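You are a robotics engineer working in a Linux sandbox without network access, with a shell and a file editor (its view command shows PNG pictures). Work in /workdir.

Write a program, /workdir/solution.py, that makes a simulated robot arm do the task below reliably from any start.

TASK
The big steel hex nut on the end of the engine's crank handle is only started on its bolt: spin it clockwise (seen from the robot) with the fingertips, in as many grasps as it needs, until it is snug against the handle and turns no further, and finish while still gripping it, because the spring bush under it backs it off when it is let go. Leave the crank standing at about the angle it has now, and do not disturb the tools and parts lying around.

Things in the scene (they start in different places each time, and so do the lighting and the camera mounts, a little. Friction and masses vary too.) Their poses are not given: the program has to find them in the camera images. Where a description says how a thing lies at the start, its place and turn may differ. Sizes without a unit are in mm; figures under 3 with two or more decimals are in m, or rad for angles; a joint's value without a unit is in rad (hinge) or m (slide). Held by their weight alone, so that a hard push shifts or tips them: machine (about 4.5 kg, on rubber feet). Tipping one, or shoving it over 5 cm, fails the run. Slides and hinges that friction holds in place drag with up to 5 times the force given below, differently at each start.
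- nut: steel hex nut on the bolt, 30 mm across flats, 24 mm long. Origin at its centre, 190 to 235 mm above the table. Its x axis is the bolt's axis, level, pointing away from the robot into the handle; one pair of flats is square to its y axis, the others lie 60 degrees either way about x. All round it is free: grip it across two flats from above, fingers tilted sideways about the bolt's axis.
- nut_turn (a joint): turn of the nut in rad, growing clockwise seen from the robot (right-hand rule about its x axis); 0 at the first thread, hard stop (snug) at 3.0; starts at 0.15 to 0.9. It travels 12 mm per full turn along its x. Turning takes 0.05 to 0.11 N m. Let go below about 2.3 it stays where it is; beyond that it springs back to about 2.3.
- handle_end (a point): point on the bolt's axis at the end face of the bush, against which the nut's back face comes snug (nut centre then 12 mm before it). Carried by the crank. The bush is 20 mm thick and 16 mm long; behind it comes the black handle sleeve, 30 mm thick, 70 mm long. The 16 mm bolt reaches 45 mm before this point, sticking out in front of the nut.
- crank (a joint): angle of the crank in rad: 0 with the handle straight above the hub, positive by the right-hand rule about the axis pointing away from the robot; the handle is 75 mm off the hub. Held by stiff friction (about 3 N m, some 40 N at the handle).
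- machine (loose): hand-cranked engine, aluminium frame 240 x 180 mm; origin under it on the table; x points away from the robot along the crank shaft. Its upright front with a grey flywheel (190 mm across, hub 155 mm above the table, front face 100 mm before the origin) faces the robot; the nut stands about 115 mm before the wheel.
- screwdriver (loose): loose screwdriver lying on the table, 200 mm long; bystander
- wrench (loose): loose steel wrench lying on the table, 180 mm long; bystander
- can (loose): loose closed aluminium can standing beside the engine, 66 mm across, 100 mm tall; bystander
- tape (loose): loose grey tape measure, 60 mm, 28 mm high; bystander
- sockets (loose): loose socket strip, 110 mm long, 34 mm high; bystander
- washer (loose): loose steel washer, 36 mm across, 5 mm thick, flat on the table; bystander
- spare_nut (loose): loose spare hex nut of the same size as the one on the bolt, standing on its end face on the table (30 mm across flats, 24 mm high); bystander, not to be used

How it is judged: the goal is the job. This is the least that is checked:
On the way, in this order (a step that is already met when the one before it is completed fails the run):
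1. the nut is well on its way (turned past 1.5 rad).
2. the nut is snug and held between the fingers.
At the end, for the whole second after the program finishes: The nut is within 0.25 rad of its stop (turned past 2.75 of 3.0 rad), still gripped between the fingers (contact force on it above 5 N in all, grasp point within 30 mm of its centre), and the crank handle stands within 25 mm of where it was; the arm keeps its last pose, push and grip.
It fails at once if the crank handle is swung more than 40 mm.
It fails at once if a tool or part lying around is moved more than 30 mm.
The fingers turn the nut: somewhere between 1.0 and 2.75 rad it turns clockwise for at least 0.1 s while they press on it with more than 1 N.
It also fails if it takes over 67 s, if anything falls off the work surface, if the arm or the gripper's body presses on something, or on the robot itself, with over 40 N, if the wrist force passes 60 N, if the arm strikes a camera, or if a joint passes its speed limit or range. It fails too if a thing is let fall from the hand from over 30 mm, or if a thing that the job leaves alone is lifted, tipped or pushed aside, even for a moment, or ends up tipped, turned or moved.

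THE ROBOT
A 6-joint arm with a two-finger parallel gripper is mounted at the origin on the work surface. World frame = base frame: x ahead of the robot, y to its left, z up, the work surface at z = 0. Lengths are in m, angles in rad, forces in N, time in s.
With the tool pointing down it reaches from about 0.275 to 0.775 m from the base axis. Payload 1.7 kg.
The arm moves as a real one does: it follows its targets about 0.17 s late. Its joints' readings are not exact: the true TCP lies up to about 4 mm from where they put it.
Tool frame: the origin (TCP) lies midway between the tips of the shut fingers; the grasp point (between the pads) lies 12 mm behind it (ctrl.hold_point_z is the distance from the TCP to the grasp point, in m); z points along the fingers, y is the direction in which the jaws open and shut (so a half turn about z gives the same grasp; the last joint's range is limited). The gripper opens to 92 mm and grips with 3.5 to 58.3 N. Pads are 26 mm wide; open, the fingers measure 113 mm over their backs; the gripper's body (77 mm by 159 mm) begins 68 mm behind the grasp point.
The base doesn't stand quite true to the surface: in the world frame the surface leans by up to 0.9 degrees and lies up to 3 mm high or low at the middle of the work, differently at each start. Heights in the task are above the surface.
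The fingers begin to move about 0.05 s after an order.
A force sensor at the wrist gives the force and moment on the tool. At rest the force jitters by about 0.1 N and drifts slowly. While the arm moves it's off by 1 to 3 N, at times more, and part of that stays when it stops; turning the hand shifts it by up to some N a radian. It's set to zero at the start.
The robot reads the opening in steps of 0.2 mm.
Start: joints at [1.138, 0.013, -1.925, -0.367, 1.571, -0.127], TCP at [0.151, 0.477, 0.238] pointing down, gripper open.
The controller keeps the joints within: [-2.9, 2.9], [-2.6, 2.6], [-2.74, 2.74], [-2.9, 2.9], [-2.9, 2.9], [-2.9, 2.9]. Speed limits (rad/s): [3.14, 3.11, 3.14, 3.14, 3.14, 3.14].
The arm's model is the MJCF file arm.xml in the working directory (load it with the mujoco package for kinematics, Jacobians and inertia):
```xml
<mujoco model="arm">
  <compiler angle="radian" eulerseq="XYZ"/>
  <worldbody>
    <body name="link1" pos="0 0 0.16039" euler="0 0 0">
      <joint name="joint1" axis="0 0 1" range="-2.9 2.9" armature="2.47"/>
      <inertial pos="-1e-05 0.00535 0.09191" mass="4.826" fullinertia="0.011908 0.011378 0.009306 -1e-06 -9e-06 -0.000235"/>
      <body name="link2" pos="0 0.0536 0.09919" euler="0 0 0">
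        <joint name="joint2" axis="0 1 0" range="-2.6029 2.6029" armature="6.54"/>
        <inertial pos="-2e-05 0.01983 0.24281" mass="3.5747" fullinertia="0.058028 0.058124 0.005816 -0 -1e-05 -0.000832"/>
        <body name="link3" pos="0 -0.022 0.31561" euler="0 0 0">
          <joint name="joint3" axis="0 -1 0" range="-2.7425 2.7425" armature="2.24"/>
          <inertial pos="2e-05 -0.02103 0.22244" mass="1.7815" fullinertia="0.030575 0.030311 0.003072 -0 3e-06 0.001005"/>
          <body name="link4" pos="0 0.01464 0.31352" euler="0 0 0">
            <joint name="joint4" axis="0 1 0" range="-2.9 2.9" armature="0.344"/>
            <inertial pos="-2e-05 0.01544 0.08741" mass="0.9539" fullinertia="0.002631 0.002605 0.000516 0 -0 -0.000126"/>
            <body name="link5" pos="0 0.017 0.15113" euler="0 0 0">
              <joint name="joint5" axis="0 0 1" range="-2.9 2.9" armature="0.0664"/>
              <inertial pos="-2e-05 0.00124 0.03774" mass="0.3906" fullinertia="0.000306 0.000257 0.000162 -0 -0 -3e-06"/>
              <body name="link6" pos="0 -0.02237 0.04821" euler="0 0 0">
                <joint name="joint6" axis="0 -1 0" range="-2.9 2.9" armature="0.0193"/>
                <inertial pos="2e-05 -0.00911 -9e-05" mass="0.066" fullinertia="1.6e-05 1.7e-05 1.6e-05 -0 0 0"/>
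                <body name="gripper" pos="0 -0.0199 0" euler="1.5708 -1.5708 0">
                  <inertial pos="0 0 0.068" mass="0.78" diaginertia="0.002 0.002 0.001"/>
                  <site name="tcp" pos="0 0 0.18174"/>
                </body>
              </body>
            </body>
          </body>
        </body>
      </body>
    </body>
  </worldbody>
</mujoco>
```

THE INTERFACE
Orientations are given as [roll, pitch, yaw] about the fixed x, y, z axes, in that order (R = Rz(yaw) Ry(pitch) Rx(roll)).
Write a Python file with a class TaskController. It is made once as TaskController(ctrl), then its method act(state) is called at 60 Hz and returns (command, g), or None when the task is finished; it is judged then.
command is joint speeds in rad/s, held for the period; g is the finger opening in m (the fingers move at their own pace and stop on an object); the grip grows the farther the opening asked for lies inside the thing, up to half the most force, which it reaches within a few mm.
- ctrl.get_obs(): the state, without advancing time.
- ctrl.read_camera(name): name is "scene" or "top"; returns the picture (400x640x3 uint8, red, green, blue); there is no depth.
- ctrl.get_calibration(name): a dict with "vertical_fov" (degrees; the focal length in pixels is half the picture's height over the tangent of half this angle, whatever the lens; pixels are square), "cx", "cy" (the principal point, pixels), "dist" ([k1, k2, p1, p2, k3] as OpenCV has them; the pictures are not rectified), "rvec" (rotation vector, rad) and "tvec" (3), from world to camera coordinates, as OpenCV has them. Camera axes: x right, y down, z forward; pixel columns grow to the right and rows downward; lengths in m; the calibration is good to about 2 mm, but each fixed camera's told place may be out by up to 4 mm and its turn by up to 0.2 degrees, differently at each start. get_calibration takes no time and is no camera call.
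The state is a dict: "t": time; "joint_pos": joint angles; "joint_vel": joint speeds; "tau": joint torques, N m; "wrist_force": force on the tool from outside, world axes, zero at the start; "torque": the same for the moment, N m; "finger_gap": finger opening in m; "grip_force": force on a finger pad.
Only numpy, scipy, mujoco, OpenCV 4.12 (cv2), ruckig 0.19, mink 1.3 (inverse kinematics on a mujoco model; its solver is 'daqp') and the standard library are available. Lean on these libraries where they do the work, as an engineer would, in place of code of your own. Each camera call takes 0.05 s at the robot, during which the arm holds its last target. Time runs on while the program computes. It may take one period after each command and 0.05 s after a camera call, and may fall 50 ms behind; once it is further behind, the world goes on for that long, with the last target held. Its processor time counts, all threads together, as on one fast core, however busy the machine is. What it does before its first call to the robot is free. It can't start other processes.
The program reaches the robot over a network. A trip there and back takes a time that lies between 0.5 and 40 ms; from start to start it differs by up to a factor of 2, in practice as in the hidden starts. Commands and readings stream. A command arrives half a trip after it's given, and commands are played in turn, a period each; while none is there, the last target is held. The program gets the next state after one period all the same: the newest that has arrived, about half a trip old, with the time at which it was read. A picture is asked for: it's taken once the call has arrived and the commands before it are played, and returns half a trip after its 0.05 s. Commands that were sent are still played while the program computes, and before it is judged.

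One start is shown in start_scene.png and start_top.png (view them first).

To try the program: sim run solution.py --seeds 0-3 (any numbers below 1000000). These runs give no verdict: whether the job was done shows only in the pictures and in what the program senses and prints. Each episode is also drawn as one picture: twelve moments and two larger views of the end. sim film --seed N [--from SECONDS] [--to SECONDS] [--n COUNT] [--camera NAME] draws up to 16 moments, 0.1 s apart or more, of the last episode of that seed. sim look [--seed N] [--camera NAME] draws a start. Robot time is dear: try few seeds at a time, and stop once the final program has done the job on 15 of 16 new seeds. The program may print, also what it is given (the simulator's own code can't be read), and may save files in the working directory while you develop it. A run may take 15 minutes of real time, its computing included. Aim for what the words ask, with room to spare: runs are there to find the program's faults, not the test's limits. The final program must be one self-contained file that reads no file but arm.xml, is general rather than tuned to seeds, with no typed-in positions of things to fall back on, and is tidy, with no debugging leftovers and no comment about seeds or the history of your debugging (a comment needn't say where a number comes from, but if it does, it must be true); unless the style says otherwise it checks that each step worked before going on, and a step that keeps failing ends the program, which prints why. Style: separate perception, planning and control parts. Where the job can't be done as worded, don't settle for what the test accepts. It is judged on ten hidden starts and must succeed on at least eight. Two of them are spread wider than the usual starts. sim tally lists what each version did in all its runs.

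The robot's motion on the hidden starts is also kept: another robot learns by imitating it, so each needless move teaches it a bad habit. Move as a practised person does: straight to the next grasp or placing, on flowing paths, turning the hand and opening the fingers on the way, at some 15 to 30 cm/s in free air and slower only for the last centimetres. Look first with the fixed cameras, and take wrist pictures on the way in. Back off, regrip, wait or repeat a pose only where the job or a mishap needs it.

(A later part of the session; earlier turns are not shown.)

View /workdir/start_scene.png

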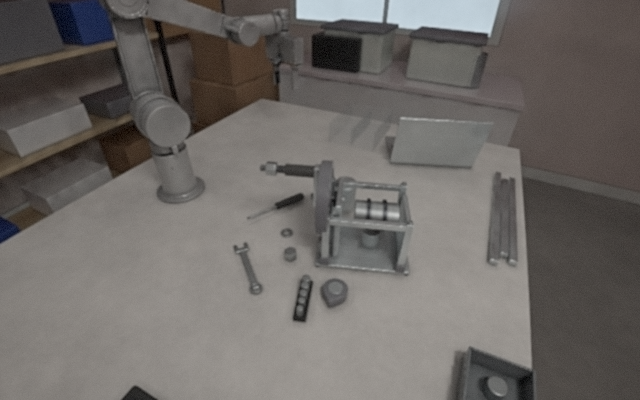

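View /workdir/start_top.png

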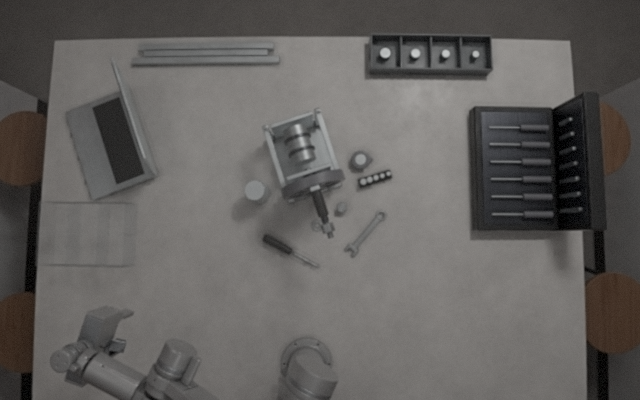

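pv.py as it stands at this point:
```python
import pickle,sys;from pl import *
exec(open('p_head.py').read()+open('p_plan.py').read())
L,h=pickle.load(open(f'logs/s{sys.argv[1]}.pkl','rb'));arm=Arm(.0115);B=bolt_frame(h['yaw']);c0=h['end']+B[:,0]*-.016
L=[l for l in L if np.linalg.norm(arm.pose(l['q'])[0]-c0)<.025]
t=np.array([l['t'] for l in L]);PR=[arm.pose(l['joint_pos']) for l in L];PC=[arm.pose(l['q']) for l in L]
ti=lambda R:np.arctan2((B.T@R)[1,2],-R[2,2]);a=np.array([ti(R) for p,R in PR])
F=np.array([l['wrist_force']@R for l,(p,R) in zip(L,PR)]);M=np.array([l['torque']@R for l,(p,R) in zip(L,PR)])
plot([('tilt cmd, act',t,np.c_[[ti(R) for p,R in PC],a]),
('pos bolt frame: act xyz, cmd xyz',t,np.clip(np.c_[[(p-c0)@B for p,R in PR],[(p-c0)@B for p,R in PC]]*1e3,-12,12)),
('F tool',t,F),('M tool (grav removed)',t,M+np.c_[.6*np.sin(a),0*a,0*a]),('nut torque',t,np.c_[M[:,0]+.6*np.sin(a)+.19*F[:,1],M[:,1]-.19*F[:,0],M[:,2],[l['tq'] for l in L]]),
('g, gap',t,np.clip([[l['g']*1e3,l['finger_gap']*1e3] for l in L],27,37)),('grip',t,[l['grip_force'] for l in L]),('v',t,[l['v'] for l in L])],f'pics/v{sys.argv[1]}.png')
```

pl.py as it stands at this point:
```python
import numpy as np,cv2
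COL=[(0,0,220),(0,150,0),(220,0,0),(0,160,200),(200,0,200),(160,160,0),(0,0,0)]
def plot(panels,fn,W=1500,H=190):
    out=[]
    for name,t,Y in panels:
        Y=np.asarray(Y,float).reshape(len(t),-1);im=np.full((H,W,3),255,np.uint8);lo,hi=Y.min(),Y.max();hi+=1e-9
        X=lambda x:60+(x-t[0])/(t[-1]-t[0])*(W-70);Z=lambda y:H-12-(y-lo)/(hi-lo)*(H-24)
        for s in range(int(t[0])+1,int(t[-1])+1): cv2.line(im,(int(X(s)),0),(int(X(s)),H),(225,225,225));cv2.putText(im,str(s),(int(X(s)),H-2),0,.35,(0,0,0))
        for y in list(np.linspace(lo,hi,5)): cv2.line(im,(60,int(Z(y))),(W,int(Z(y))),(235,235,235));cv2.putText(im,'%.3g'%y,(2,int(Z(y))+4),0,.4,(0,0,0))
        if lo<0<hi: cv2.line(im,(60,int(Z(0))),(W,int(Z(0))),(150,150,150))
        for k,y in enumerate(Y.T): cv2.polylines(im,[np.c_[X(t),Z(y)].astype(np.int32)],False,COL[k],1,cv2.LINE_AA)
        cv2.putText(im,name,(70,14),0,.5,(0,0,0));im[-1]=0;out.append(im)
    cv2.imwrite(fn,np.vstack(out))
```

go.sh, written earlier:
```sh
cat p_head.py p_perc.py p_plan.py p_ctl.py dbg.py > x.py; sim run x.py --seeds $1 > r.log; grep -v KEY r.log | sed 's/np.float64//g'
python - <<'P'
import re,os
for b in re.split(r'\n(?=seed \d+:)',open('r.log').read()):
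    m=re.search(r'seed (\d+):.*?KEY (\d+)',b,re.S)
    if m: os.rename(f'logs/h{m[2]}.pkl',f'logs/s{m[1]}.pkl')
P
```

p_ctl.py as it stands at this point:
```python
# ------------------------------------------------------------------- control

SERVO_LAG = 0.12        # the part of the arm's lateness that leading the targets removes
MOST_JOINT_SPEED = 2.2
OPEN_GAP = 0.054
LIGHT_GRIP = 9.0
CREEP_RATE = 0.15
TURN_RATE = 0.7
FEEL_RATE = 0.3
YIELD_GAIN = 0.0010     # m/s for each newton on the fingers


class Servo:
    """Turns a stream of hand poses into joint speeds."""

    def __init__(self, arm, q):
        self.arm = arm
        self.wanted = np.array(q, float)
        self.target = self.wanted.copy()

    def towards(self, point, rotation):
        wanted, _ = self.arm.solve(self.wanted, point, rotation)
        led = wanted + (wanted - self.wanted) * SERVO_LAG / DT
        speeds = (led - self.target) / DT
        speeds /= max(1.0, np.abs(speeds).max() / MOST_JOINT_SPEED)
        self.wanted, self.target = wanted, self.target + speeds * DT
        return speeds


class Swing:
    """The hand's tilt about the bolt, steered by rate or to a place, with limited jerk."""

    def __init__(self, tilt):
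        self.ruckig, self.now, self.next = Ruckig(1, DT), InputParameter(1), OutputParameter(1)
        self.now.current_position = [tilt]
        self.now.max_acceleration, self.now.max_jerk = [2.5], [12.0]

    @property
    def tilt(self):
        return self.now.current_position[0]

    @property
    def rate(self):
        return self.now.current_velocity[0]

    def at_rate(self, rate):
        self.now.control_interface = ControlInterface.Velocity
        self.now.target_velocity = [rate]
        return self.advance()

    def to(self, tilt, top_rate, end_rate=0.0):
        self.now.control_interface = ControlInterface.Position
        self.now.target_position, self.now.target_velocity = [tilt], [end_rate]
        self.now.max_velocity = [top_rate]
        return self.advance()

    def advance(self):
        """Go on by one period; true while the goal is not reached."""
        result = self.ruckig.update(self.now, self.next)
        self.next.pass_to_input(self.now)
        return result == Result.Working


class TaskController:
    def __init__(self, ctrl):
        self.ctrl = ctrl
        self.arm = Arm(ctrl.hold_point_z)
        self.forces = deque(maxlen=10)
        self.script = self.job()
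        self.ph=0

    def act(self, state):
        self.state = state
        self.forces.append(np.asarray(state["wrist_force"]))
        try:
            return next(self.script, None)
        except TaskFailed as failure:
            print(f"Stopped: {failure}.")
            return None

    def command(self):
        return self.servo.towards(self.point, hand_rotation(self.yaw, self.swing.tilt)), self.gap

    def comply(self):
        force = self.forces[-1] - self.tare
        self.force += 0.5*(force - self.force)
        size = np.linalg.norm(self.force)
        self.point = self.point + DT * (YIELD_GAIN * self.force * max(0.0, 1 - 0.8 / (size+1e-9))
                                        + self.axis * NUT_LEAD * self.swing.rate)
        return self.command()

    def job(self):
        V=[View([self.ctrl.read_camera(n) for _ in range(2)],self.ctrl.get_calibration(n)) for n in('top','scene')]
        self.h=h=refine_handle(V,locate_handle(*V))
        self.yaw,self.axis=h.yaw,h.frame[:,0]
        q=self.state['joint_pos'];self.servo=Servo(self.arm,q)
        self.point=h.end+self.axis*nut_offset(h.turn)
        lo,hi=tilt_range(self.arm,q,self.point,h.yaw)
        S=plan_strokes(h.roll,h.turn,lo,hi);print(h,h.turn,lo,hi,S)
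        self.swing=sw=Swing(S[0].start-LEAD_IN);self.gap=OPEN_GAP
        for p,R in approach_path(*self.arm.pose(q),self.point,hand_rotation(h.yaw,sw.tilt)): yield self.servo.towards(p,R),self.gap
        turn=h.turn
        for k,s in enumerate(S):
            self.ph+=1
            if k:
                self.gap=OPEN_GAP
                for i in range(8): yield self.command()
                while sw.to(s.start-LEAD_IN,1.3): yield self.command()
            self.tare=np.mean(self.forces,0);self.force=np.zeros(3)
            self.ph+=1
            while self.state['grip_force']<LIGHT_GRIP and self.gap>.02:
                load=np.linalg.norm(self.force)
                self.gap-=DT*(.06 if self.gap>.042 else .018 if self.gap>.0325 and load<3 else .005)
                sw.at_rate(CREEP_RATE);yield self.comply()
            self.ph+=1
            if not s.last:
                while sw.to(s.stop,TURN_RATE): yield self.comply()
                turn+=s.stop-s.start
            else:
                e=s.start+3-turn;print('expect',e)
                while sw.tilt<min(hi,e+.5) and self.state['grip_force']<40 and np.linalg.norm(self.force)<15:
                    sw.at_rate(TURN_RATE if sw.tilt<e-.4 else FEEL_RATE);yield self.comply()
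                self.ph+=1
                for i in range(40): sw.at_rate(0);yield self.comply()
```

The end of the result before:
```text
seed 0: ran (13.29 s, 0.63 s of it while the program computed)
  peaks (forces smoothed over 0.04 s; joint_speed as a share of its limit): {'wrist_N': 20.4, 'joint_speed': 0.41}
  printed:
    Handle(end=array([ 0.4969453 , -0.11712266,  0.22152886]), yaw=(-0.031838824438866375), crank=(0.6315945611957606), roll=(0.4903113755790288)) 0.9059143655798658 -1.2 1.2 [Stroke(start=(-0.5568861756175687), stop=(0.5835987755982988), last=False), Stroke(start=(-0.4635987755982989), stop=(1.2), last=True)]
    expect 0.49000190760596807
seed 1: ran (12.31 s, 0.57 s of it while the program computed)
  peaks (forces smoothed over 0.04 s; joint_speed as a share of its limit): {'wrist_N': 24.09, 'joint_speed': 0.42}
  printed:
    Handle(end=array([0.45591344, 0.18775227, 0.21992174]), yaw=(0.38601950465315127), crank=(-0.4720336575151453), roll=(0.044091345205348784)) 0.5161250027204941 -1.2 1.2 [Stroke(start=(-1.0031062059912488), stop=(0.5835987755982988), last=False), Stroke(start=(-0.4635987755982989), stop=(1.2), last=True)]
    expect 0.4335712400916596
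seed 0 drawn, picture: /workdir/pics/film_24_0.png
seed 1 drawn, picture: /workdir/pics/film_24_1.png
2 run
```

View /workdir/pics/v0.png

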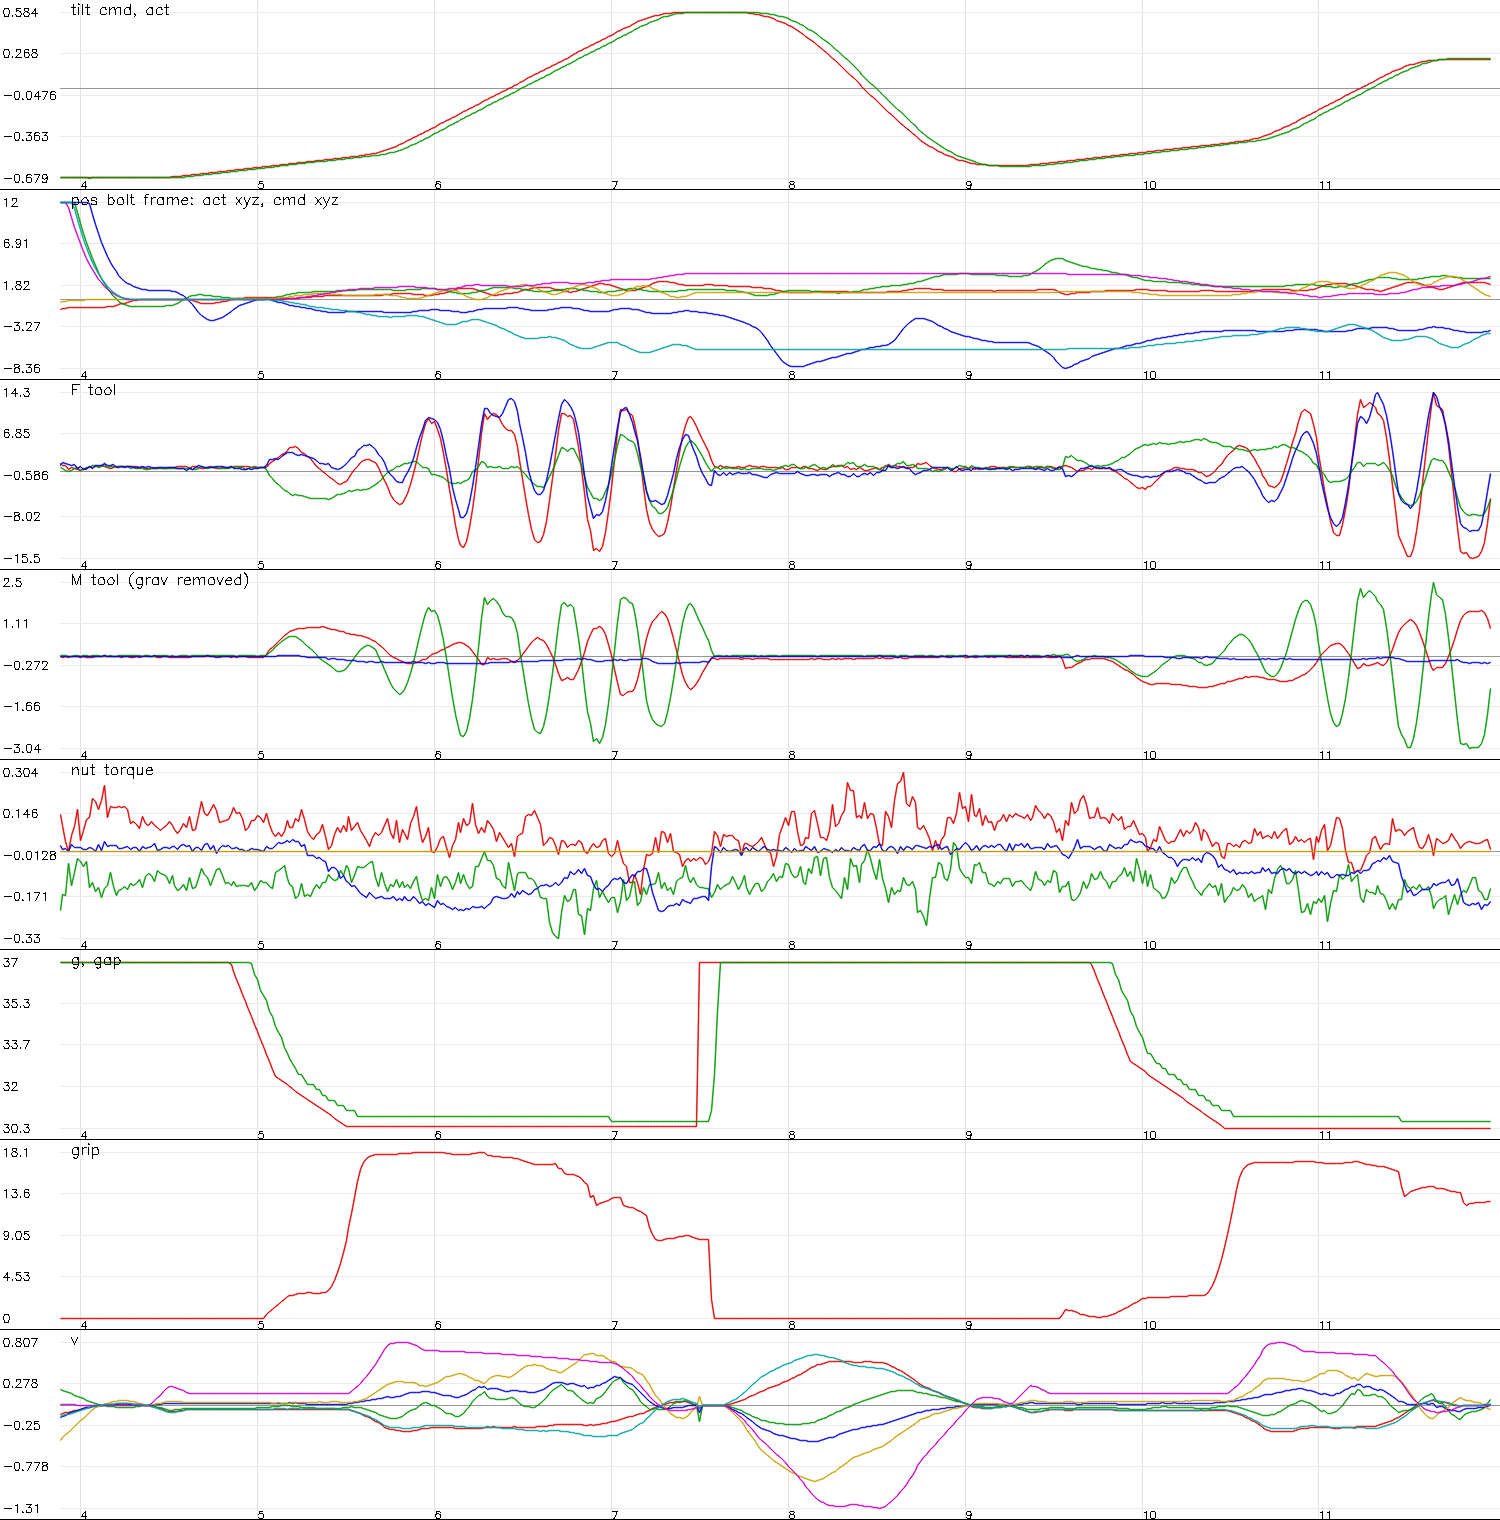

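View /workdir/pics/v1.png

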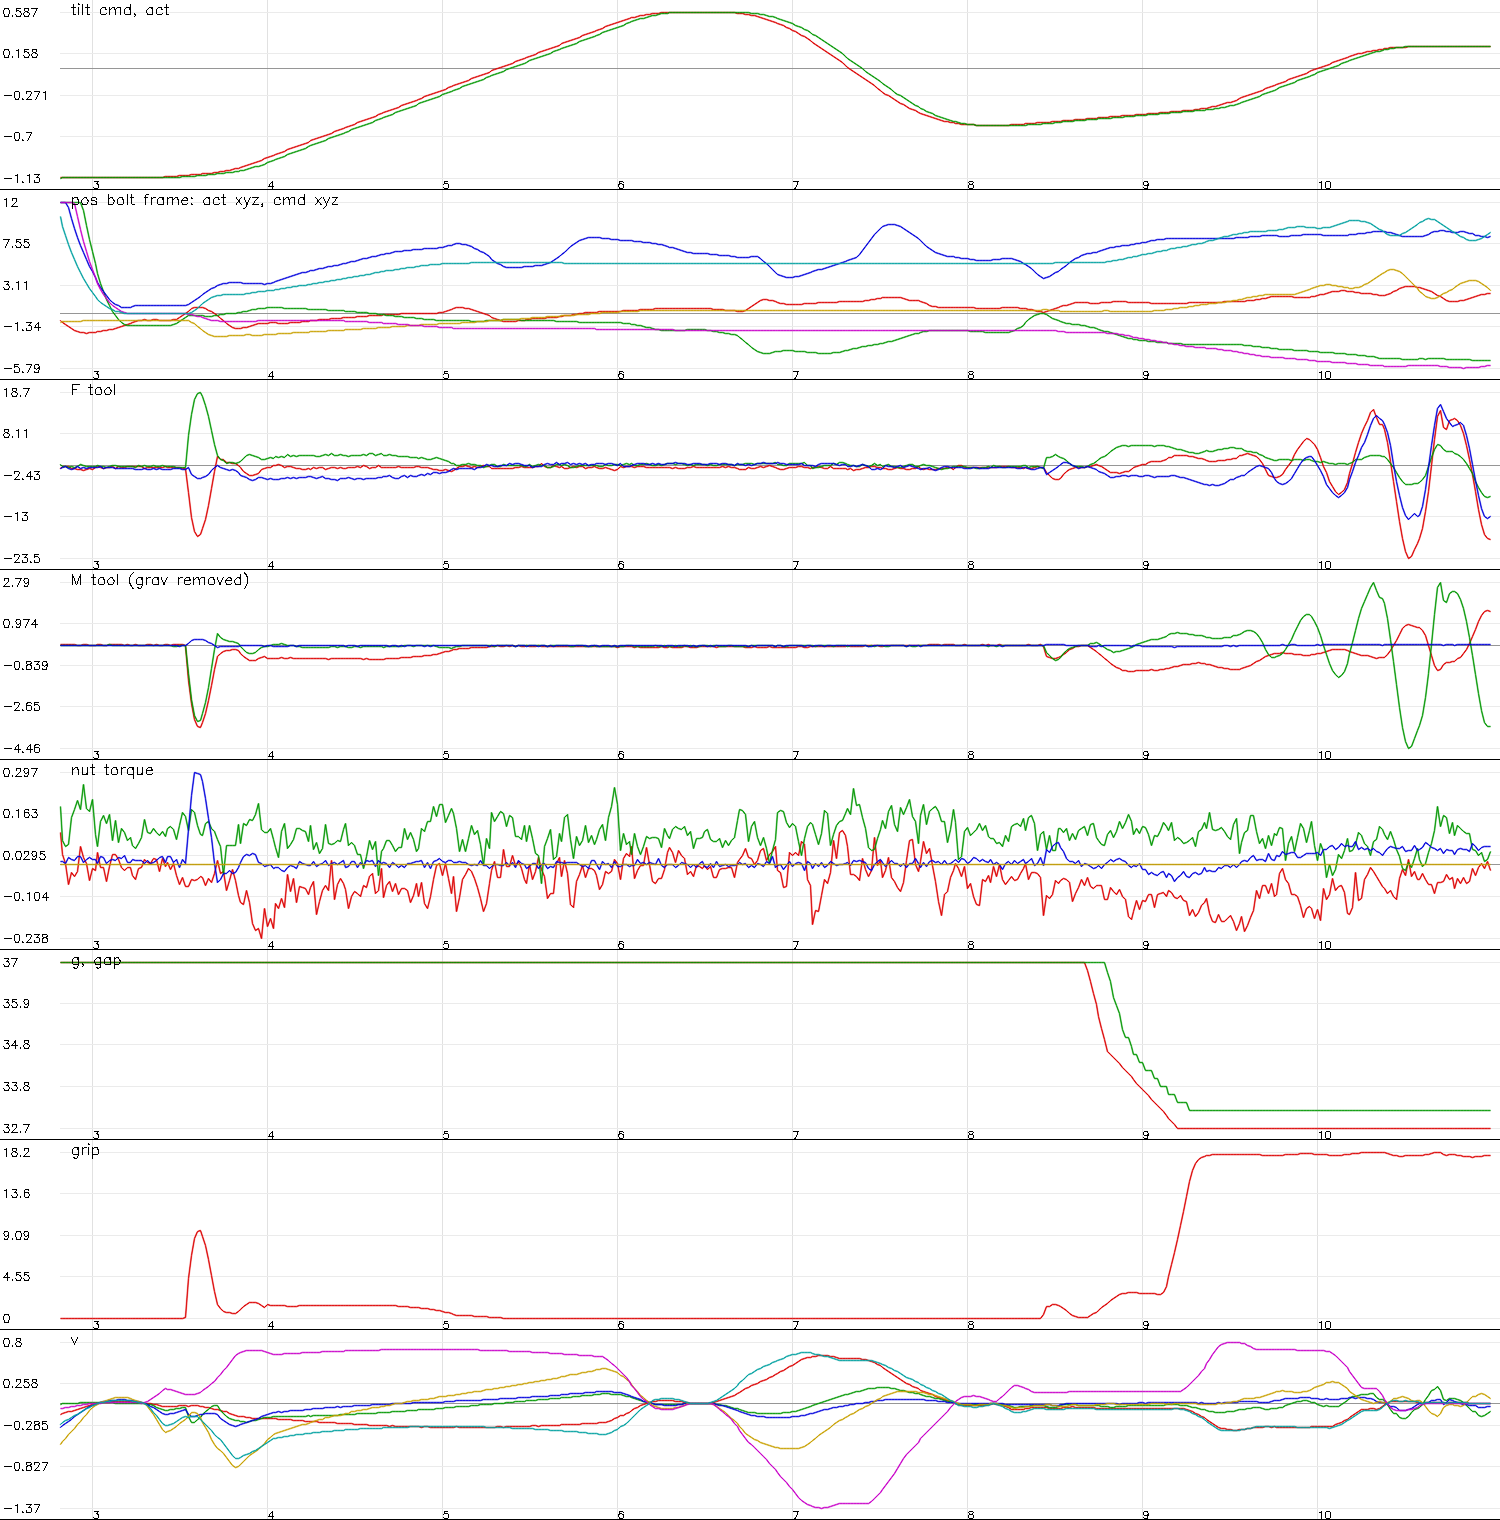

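```bash
cd /workdir; python - <<'E'
s=open('p_ctl.py').read()
a=s.index("    def comply")
s=s[:a]+'''    def comply(self, slide=0.0):
        rotation = hand_rotation(self.yaw, self.swing.tilt)
        self.force += 0.6*((self.forces[-1] - self.tare) @ rotation - self.force)
        velocity = YIELD_GAIN * (self.force - np.clip(self.force, -0.6, 0.6)) + [0, slide, 0]
        self.point = self.point + DT * (rotation @ velocity + self.axis * NUT_LEAD * self.swing.rate)
        return self.command()

    def job(self):
        V=[View([self.ctrl.read_camera(n) for _ in range(2)],self.ctrl.get_calibration(n)) for n in('top','scene')]
        self.h=h=refine_handle(V,locate_handle(*V))
        self.yaw,self.axis=h.yaw,h.frame[:,0]
        q=self.state['joint_pos'];self.servo=Servo(self.arm,q)
        self.point=h.end+self.axis*nut_offset(h.turn);c0=self.point.copy()
        lo,hi=tilt_range(self.arm,q,self.point,h.yaw)
        S=plan_strokes(h.roll,h.turn,lo,hi);print(h,h.turn,lo,hi,S)
        self.swing=sw=Swing(S[0].start-LEAD_IN);self.gap=OPEN_GAP
        for p,R in approach_path(*self.arm.pose(q),self.point,hand_rotation(h.yaw,sw.tilt)): yield self.servo.towards(p,R),self.gap
        turn=h.turn;A=[];b=[]
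        for k,s in enumerate(S):
            self.ph+=1
            if k:
                self.gap=.046
                for i in range(6): yield self.command()
                c=c0+np.linalg.solve(np.array(A).T@A+.1*np.eye(3),np.array(A).T@b);c+=self.axis*((self.arm.pose(self.state['joint_pos'])[0]-c)@self.axis)
                print('centre',(c-c0)@h.frame)
                p0=self.point;a0=sw.tilt
                while sw.to(s.start-LEAD_IN,1.3):
                    self.point=p0+(c-p0)*min(1,2*(a0-sw.tilt));yield self.command()
            self.tare=np.mean(self.forces,0);self.force=np.zeros(3)
            self.ph+=1
            while not(self.state['grip_force']-abs(self.force[1])/2>8) and self.gap>.02:
                fy=self.force[1]
                r=np.interp(self.gap,[.031,.036],[.008,.022])*np.interp(abs(fy),[4,8],[1,.2])
                self.gap-=DT*r
                sw.at_rate(CREEP_RATE);yield self.comply(r/2*np.sign(fy)*np.interp(abs(fy),[1,2.5],[0,1]))
            self.gap=.024
            self.ph+=1;print('gripped',sw.tilt-s.start,self.state['finger_gap'])
            if not s.last:
                a0=sw.tilt
                while sw.to(s.stop,TURN_RATE):
                    p,R=self.arm.pose(self.state['joint_pos']);A.append(R[:,1]);b.append((p-c0)@R[:,1])
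                    yield self.comply()
                turn+=s.stop-s.start
            else:
                e=s.start+3-turn;print('expect',e)
                while sw.tilt<min(hi,e+.35) and self.state['grip_force']<50 and np.linalg.norm(self.force)<20:
                    sw.at_rate(TURN_RATE if sw.tilt<e-.4 else FEEL_RATE);yield self.comply()
                self.ph+=1
                for i in range(40): sw.at_rate(0);yield self.comply()
'''
s=s.replace("YIELD_GAIN = 0.0010","YIELD_GAIN = np.array([0.0003, 0.0009, 0.0003])").replace("CREEP_RATE = 0.15","CREEP_RATE = 0.1").replace("OPEN_GAP = 0.054","OPEN_GAP = 0.056")
open('p_ctl.py','w').write(s)
E
bash go.sh 0-1; python pv.py 0; python pv.py 1
```

View /workdir/pics/v0.png

View /workdir/pics/v1.png

```text
seed 0: ran (15.67 s, 0.55 s of it while the program computed)
  peaks (forces smoothed over 0.04 s; joint_speed as a share of its limit): {'wrist_N': 16.79, 'joint_speed': 0.41}
  printed:
    Handle(end=array([ 0.4969453 , -0.11712266,  0.22152886]), yaw=(-0.031838824438866375), crank=(0.6315945611957606), roll=(0.4903113755790288)) 0.9059143655798658 -1.2 1.2 [Stroke(start=(-0.5568861756175687), stop=(0.5835987755982988), last=False), Stroke(start=(-0.4635987755982989), stop=(1.2), last=True)]
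    gripped 0.009204624041580622 0.031017
    centre [ 0.00259508  0.00110663 -0.00187622]
    gripped -0.032462042625085785 0.030595
    expect 0.49000190760596807
seed 1: ran (15.36 s, 0.54 s of it while the program computed)
  peaks (forces smoothed over 0.04 s; joint_speed as a share of its limit): {'wrist_N': 16.73, 'joint_speed': 0.42}
  printed:
    Handle(end=array([0.45591344, 0.18775227, 0.21992174]), yaw=(0.38601950465315127), crank=(-0.4720336575151453), roll=(0.044091345205348784)) 0.5161250027204941 -1.2 1.2 [Stroke(start=(-1.0031062059912488), stop=(0.5835987755982988), last=False), Stroke(start=(-0.4635987755982989), stop=(1.2), last=True)]
    gripped 0.030871290708247012 0.030173000000000002
    centre [ 0.00278262 -0.00419727  0.00638751]
    gripped -0.03412870929175249 0.030806
    expect 0.4335712400916596
seed 0 drawn, picture: /workdir/pics/film_26_0.png
seed 1 drawn, picture: /workdir/pics/film_26_1.png
2 run
```

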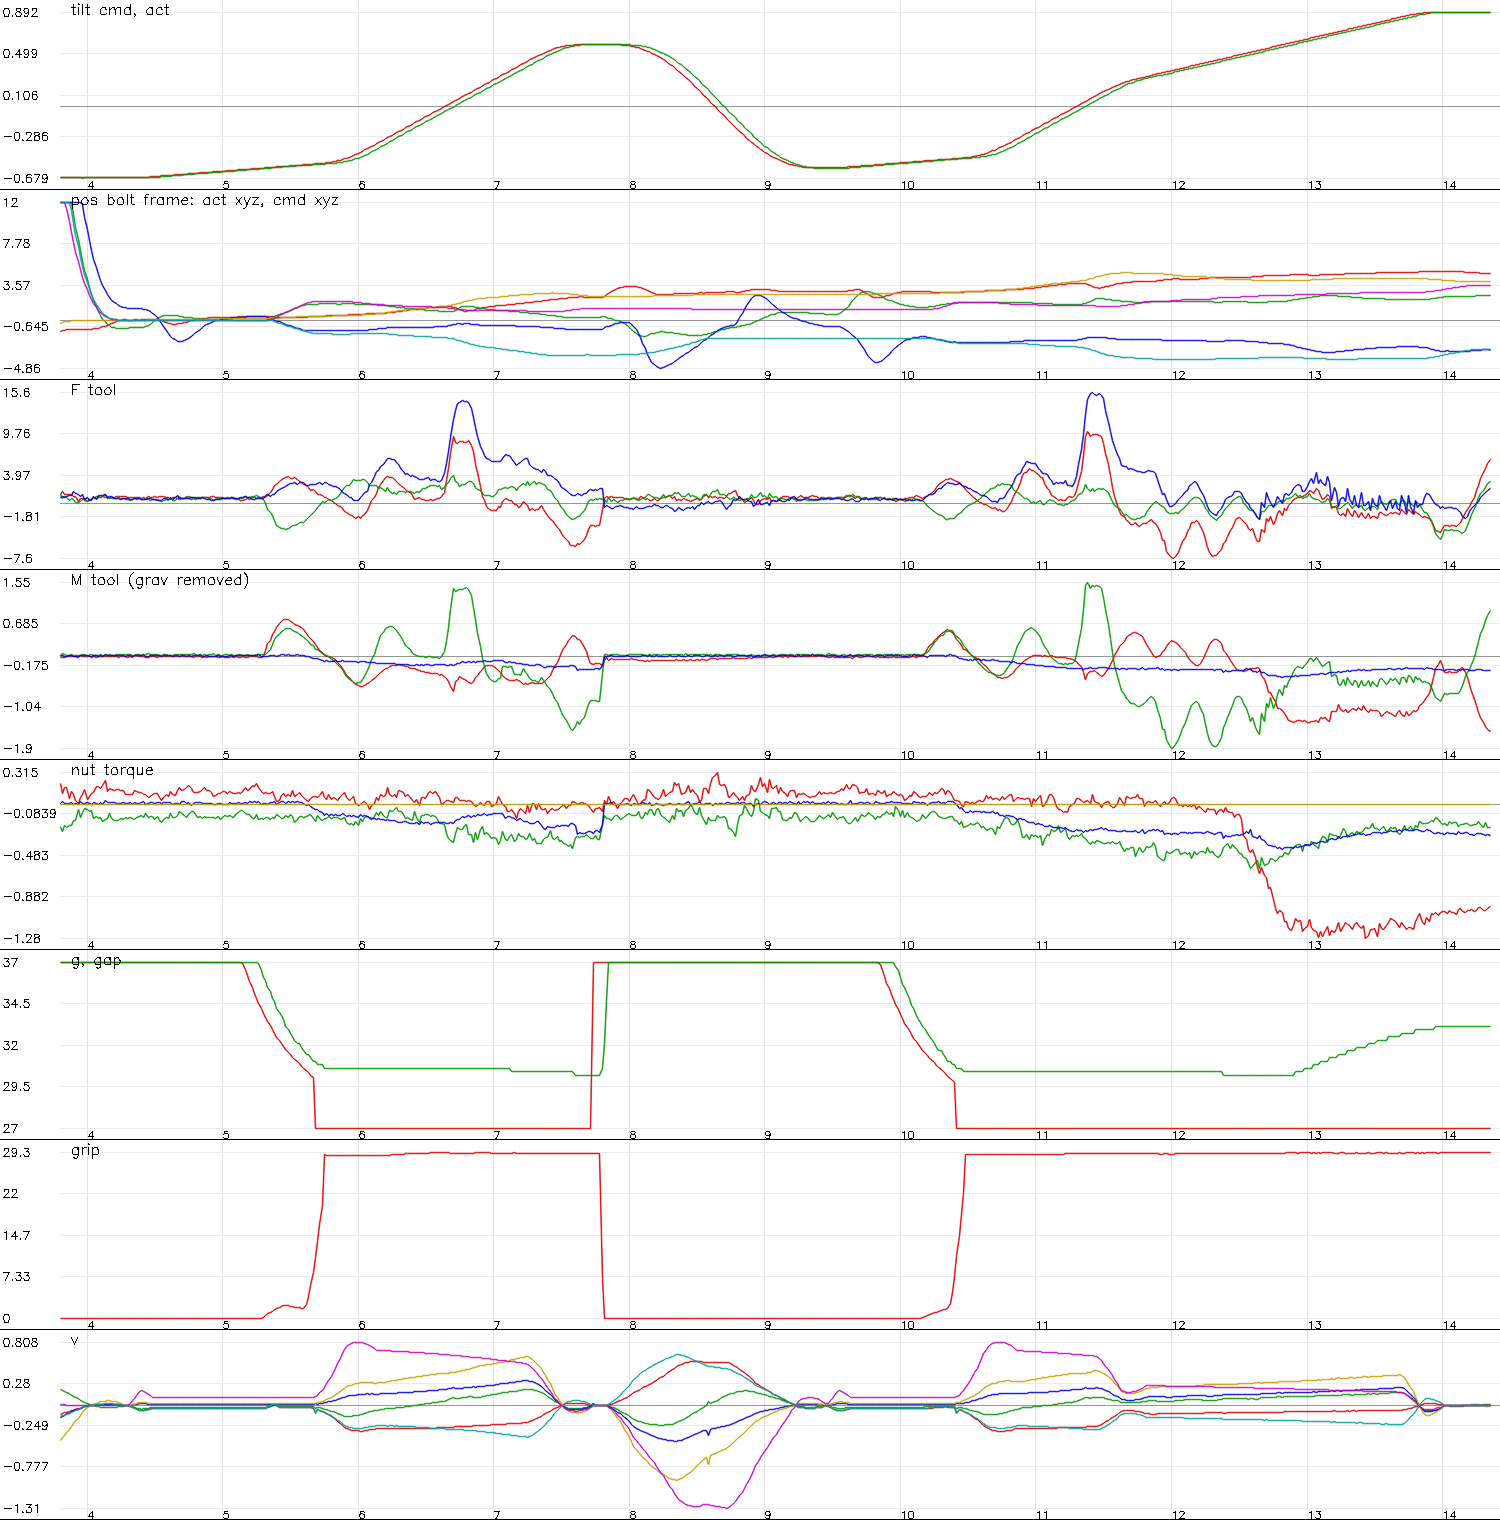

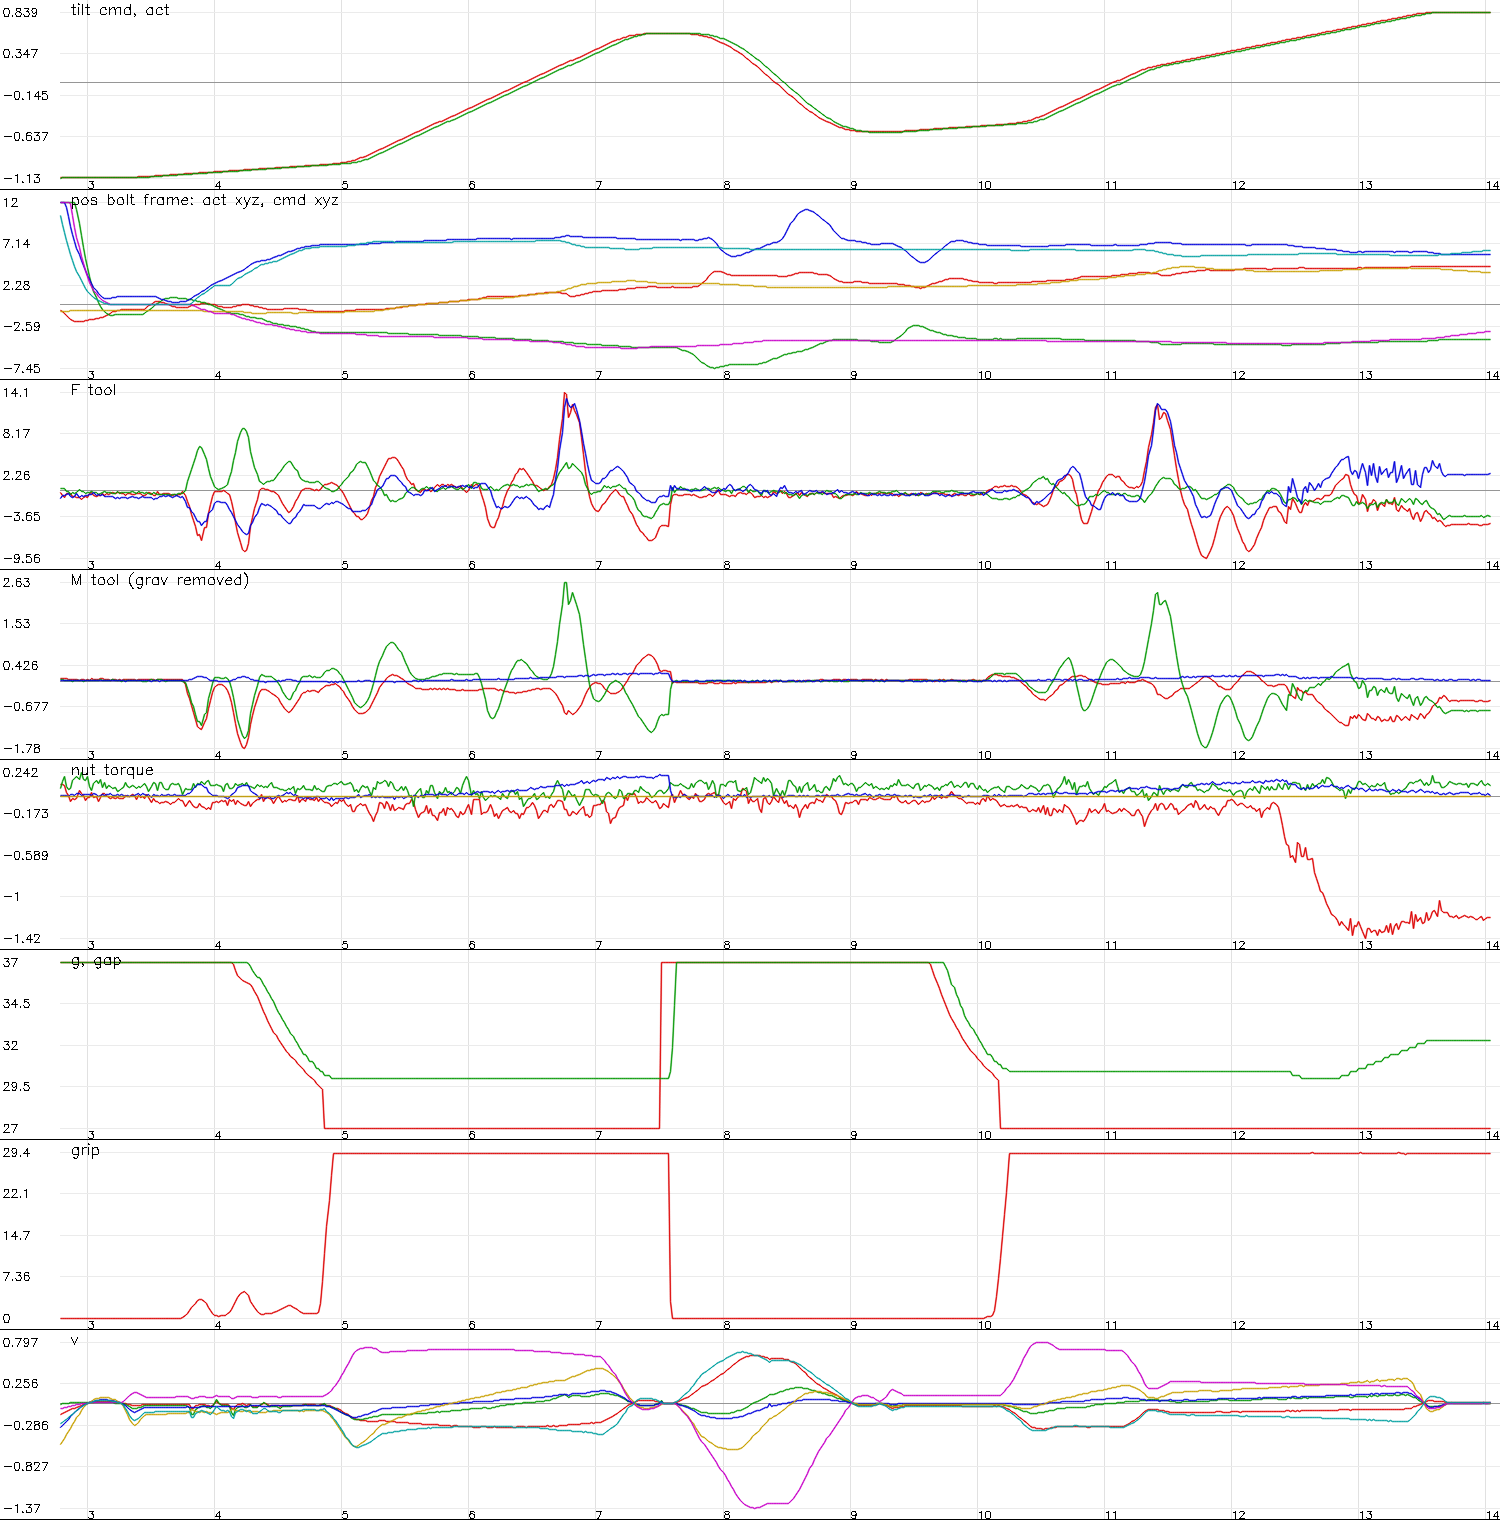

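```bash
cd /workdir; cat > id3.py <<'E'
import pickle,mujoco,sys;from pl import *
from scipy.signal import lfilter
P=[]
m=mujoco.MjModel.from_xml_path('arm.xml');d=mujoco.MjData(m)
KP=[1558,2439,1137,554,366,302];KD=[91,130,50,14.6,7.6,4.9]
for fn in('x2','s0'):
    L,h=pickle.load(open(f'logs/{fn}.pkl','rb'))
    if fn=='s0': L[0]['t']=L[1]['t']-1/60
    t=np.array([l['t'] for l in L]);q=np.array([l['joint_pos'] for l in L]);tau=np.array([l['tau'] for l in L]);qd=np.array([l['joint_vel'] for l in L])
    qc=np.array([l['q'] for l in L]) if fn=='x2' else q[0]+np.cumsum([l['v'] for l in L],0)/60
    G=[]
    for x in q: d.qpos[:]=x;mujoco.mj_forward(m,d);G.append(d.qfrc_bias.copy())
    tau=tau-G
    tf=np.arange(t[0],t[-1],.001)
    def filt(x,dl,T):
        y=np.interp(tf-dl,t,x)-x[0];a=np.exp(-.001/T);y=lfilter([1-a],[1,-a],y)
        return np.interp(t,tf,y)+x[0]
    for j in range(4):
        f=filt(qc[:,j],.066,.12);e=f-q[:,j]
        P.append((f'{fn} j{j+1} tau/kp mrad, e, I, 20*v',t,np.c_[tau[:,j]/KP[j]*1e3,e*1e3,(tau[:,j]/KP[j]-e)*1e3,qd[:,j]*20].clip(-12,12)))
plot(P,'pics/p.png',H=220,W=1700)
E
python id3.py
```

View /workdir/pics/p.png

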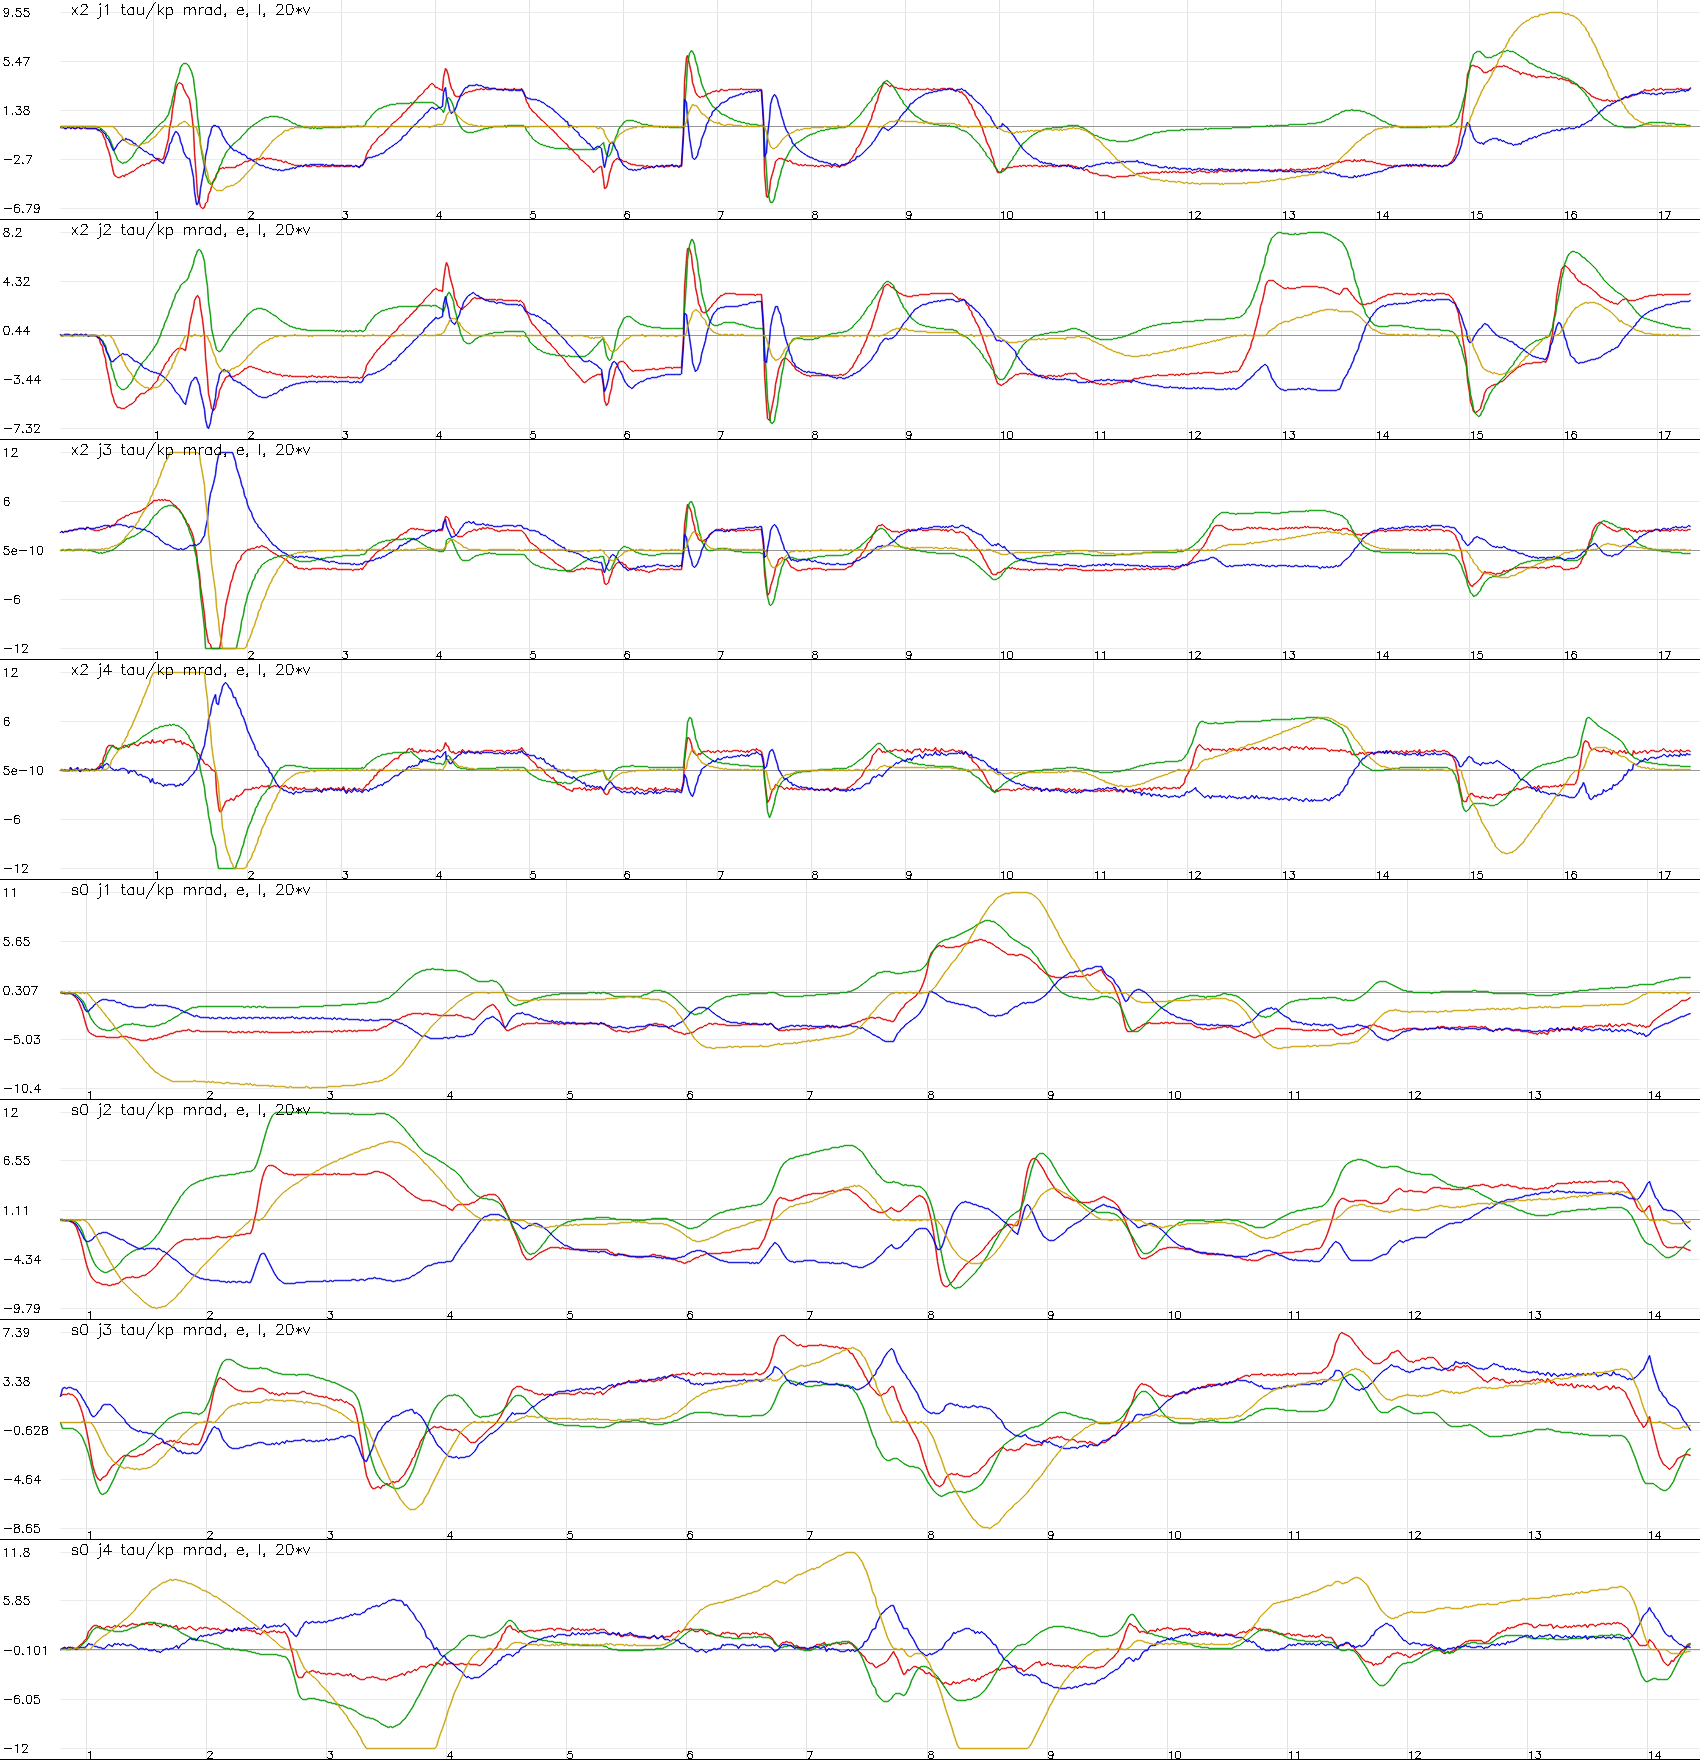

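```bash
cd /workdir; cat > id4.py <<'E'
import pickle,mujoco,sys,numpy as np
from scipy.signal import lfilter
m=mujoco.MjModel.from_xml_path('arm.xml');d=mujoco.MjData(m)
for fn in('x2','s0','s1'):
    L,h=pickle.load(open(f'logs/{fn}.pkl','rb'))
    if fn!='x2': L[0]['t']=L[1]['t']-1/60
    t=np.array([l['t'] for l in L]);q=np.array([l['joint_pos'] for l in L]);tau=np.array([l['tau'] for l in L]);qd=np.array([l['joint_vel'] for l in L])
    qc=np.array([l['q'] for l in L]) if fn=='x2' else q[0]+np.cumsum([l['v'] for l in L],0)/60
    G=[];TV=[]
    for x,v in zip(q,qd):
        d.qpos[:]=x;mujoco.mj_forward(m,d);G.append(d.qfrc_bias.copy())
    tau=tau-G
    tf=np.arange(t[0],t[-1],.001)
    def filt(x,dl,T):
        y=np.interp(tf-dl,t,x)-x[0];a=np.exp(-.001/T);y=lfilter([1-a],[1,-a],y)
        return np.interp(t,tf,y)+x[0]
    f=np.array([filt(qc[:,j],.066,.12) for j in range(6)]).T;fd=np.gradient(f,t,axis=0);fdd=np.gradient(fd,t,axis=0);e=f-q
    k=t>(2.8 if fn=='x2' else 4);R=[]
    for nm,sp in dict(maxq=abs(qd).max(1),normq=np.linalg.norm(qd,axis=1),maxf=abs(fd).max(1),maxc=abs(np.gradient(qc,t,axis=0)).max(1)).items():
      for th in np.arange(.2,.9,.025):
       for w in(.001,.1,.3):
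        g=np.clip((th-sp)/w+.5,0,1);r=0;C=[]
        for j in(0,1,2,3):
            A=np.c_[e[:,j],fd[:,j],qd[:,j],fdd[:,j],np.cumsum(e[:,j]*g)/60,np.cumsum(g)/60,np.cumsum(g*fd[:,j])/60,t*0+1][k];c=np.linalg.lstsq(A,tau[k,j],rcond=None)[0];r+=np.std(A@c-tau[k,j])/np.std(tau[k,j]);C.append([c[0],c[4]/c[0]])
        R.append((round(r,3),nm,round(th,3),w,np.round(C,1).tolist()))
    for r in sorted(R)[:4]:print(fn,r)
    print('friction',[np.round([np.median(tau[(qd[:,j]*s>.01)&(abs(fdd).max(1)<.5),j]) for s in(1,-1)],2) for j in range(6)])
E
python id4.py 2>/dev/null
```

```text
x2 (np.float64(0.625), 'maxf', np.float64(0.3), 0.3, [[1361.2, 4.7], [2369.9, 4.1], [1138.9, 4.2], [567.3, 3.3]])
x2 (np.float64(0.633), 'maxf', np.float64(0.325), 0.1, [[1364.1, 4.6], [2360.0, 4.2], [1167.2, 4.1], [581.5, 3.1]])
x2 (np.float64(0.636), 'normq', np.float64(0.6), 0.001, [[1397.4, 4.6], [2538.4, 3.4], [1109.1, 3.8], [542.8, 4.1]])
x2 (np.float64(0.64), 'normq', np.float64(0.575), 0.001, [[1394.7, 4.6], [2383.6, 4.1], [1160.0, 4.0], [592.2, 3.3]])
friction [array([ 4.82, -5.63]), array([ 8.09, -7.57]), array([ 2.87, -2.67]), array([ 1.36, -1.28]), array([ 0.41, -0.39]), array([ 0.42, -0.44])]
s0 (np.float64(0.622), 'normq', np.float64(0.375), 0.3, [[1138.8, 4.9], [2338.0, 3.1], [894.7, 4.6], [390.0, 3.9]])
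s0 (np.float64(0.625), 'normq', np.float64(0.4), 0.3, [[1143.3, 4.9], [2283.5, 3.2], [893.1, 4.5], [386.0, 3.9]])
s0 (np.float64(0.635), 'maxq', np.float64(0.225), 0.3, [[1110.4, 5.6], [2304.8, 3.3], [889.4, 4.8], [383.3, 4.0]])
s0 (np.float64(0.639), 'maxq', np.float64(0.25), 0.3, [[1118.3, 5.2], [2229.6, 3.3], [898.6, 4.5], [383.4, 3.8]])
friction [array([ nan, -5.9]), array([ 8.52, -8.56]), array([ 3.95, -3.33]), array([ 1.03, -0.8 ]), array([0.52,  nan]), array([ 0.57, -0.28])]
s1 (np.float64(0.734), 'maxf', np.float64(0.3), 0.1, [[1040.9, 5.1], [2104.0, 2.9], [1144.3, 2.5], [438.6, 2.1]])
s1 (np.float64(0.739), 'maxf', np.float64(0.325), 0.3, [[1088.3, 4.9], [2086.0, 2.9], [1113.4, 2.5], [445.8, 2.2]])
s1 (np.float64(0.741), 'maxq', np.float64(0.3), 0.3, [[1092.5, 4.9], [2131.1, 3.1], [1122.7, 2.7], [440.8, 2.3]])
s1 (np.float64(0.742), 'maxf', np.float64(0.3), 0.3, [[1065.5, 5.0], [2179.5, 3.0], [1131.7, 2.6], [443.7, 2.3]])
friction [array([  nan, -5.55]), array([ 9.2 , -7.33]), array([ 3.55, -3.45]), array([ 1.27, -1.18]), array([ 0.69, -0.38]), array([ 0.38, -0.49])]
```

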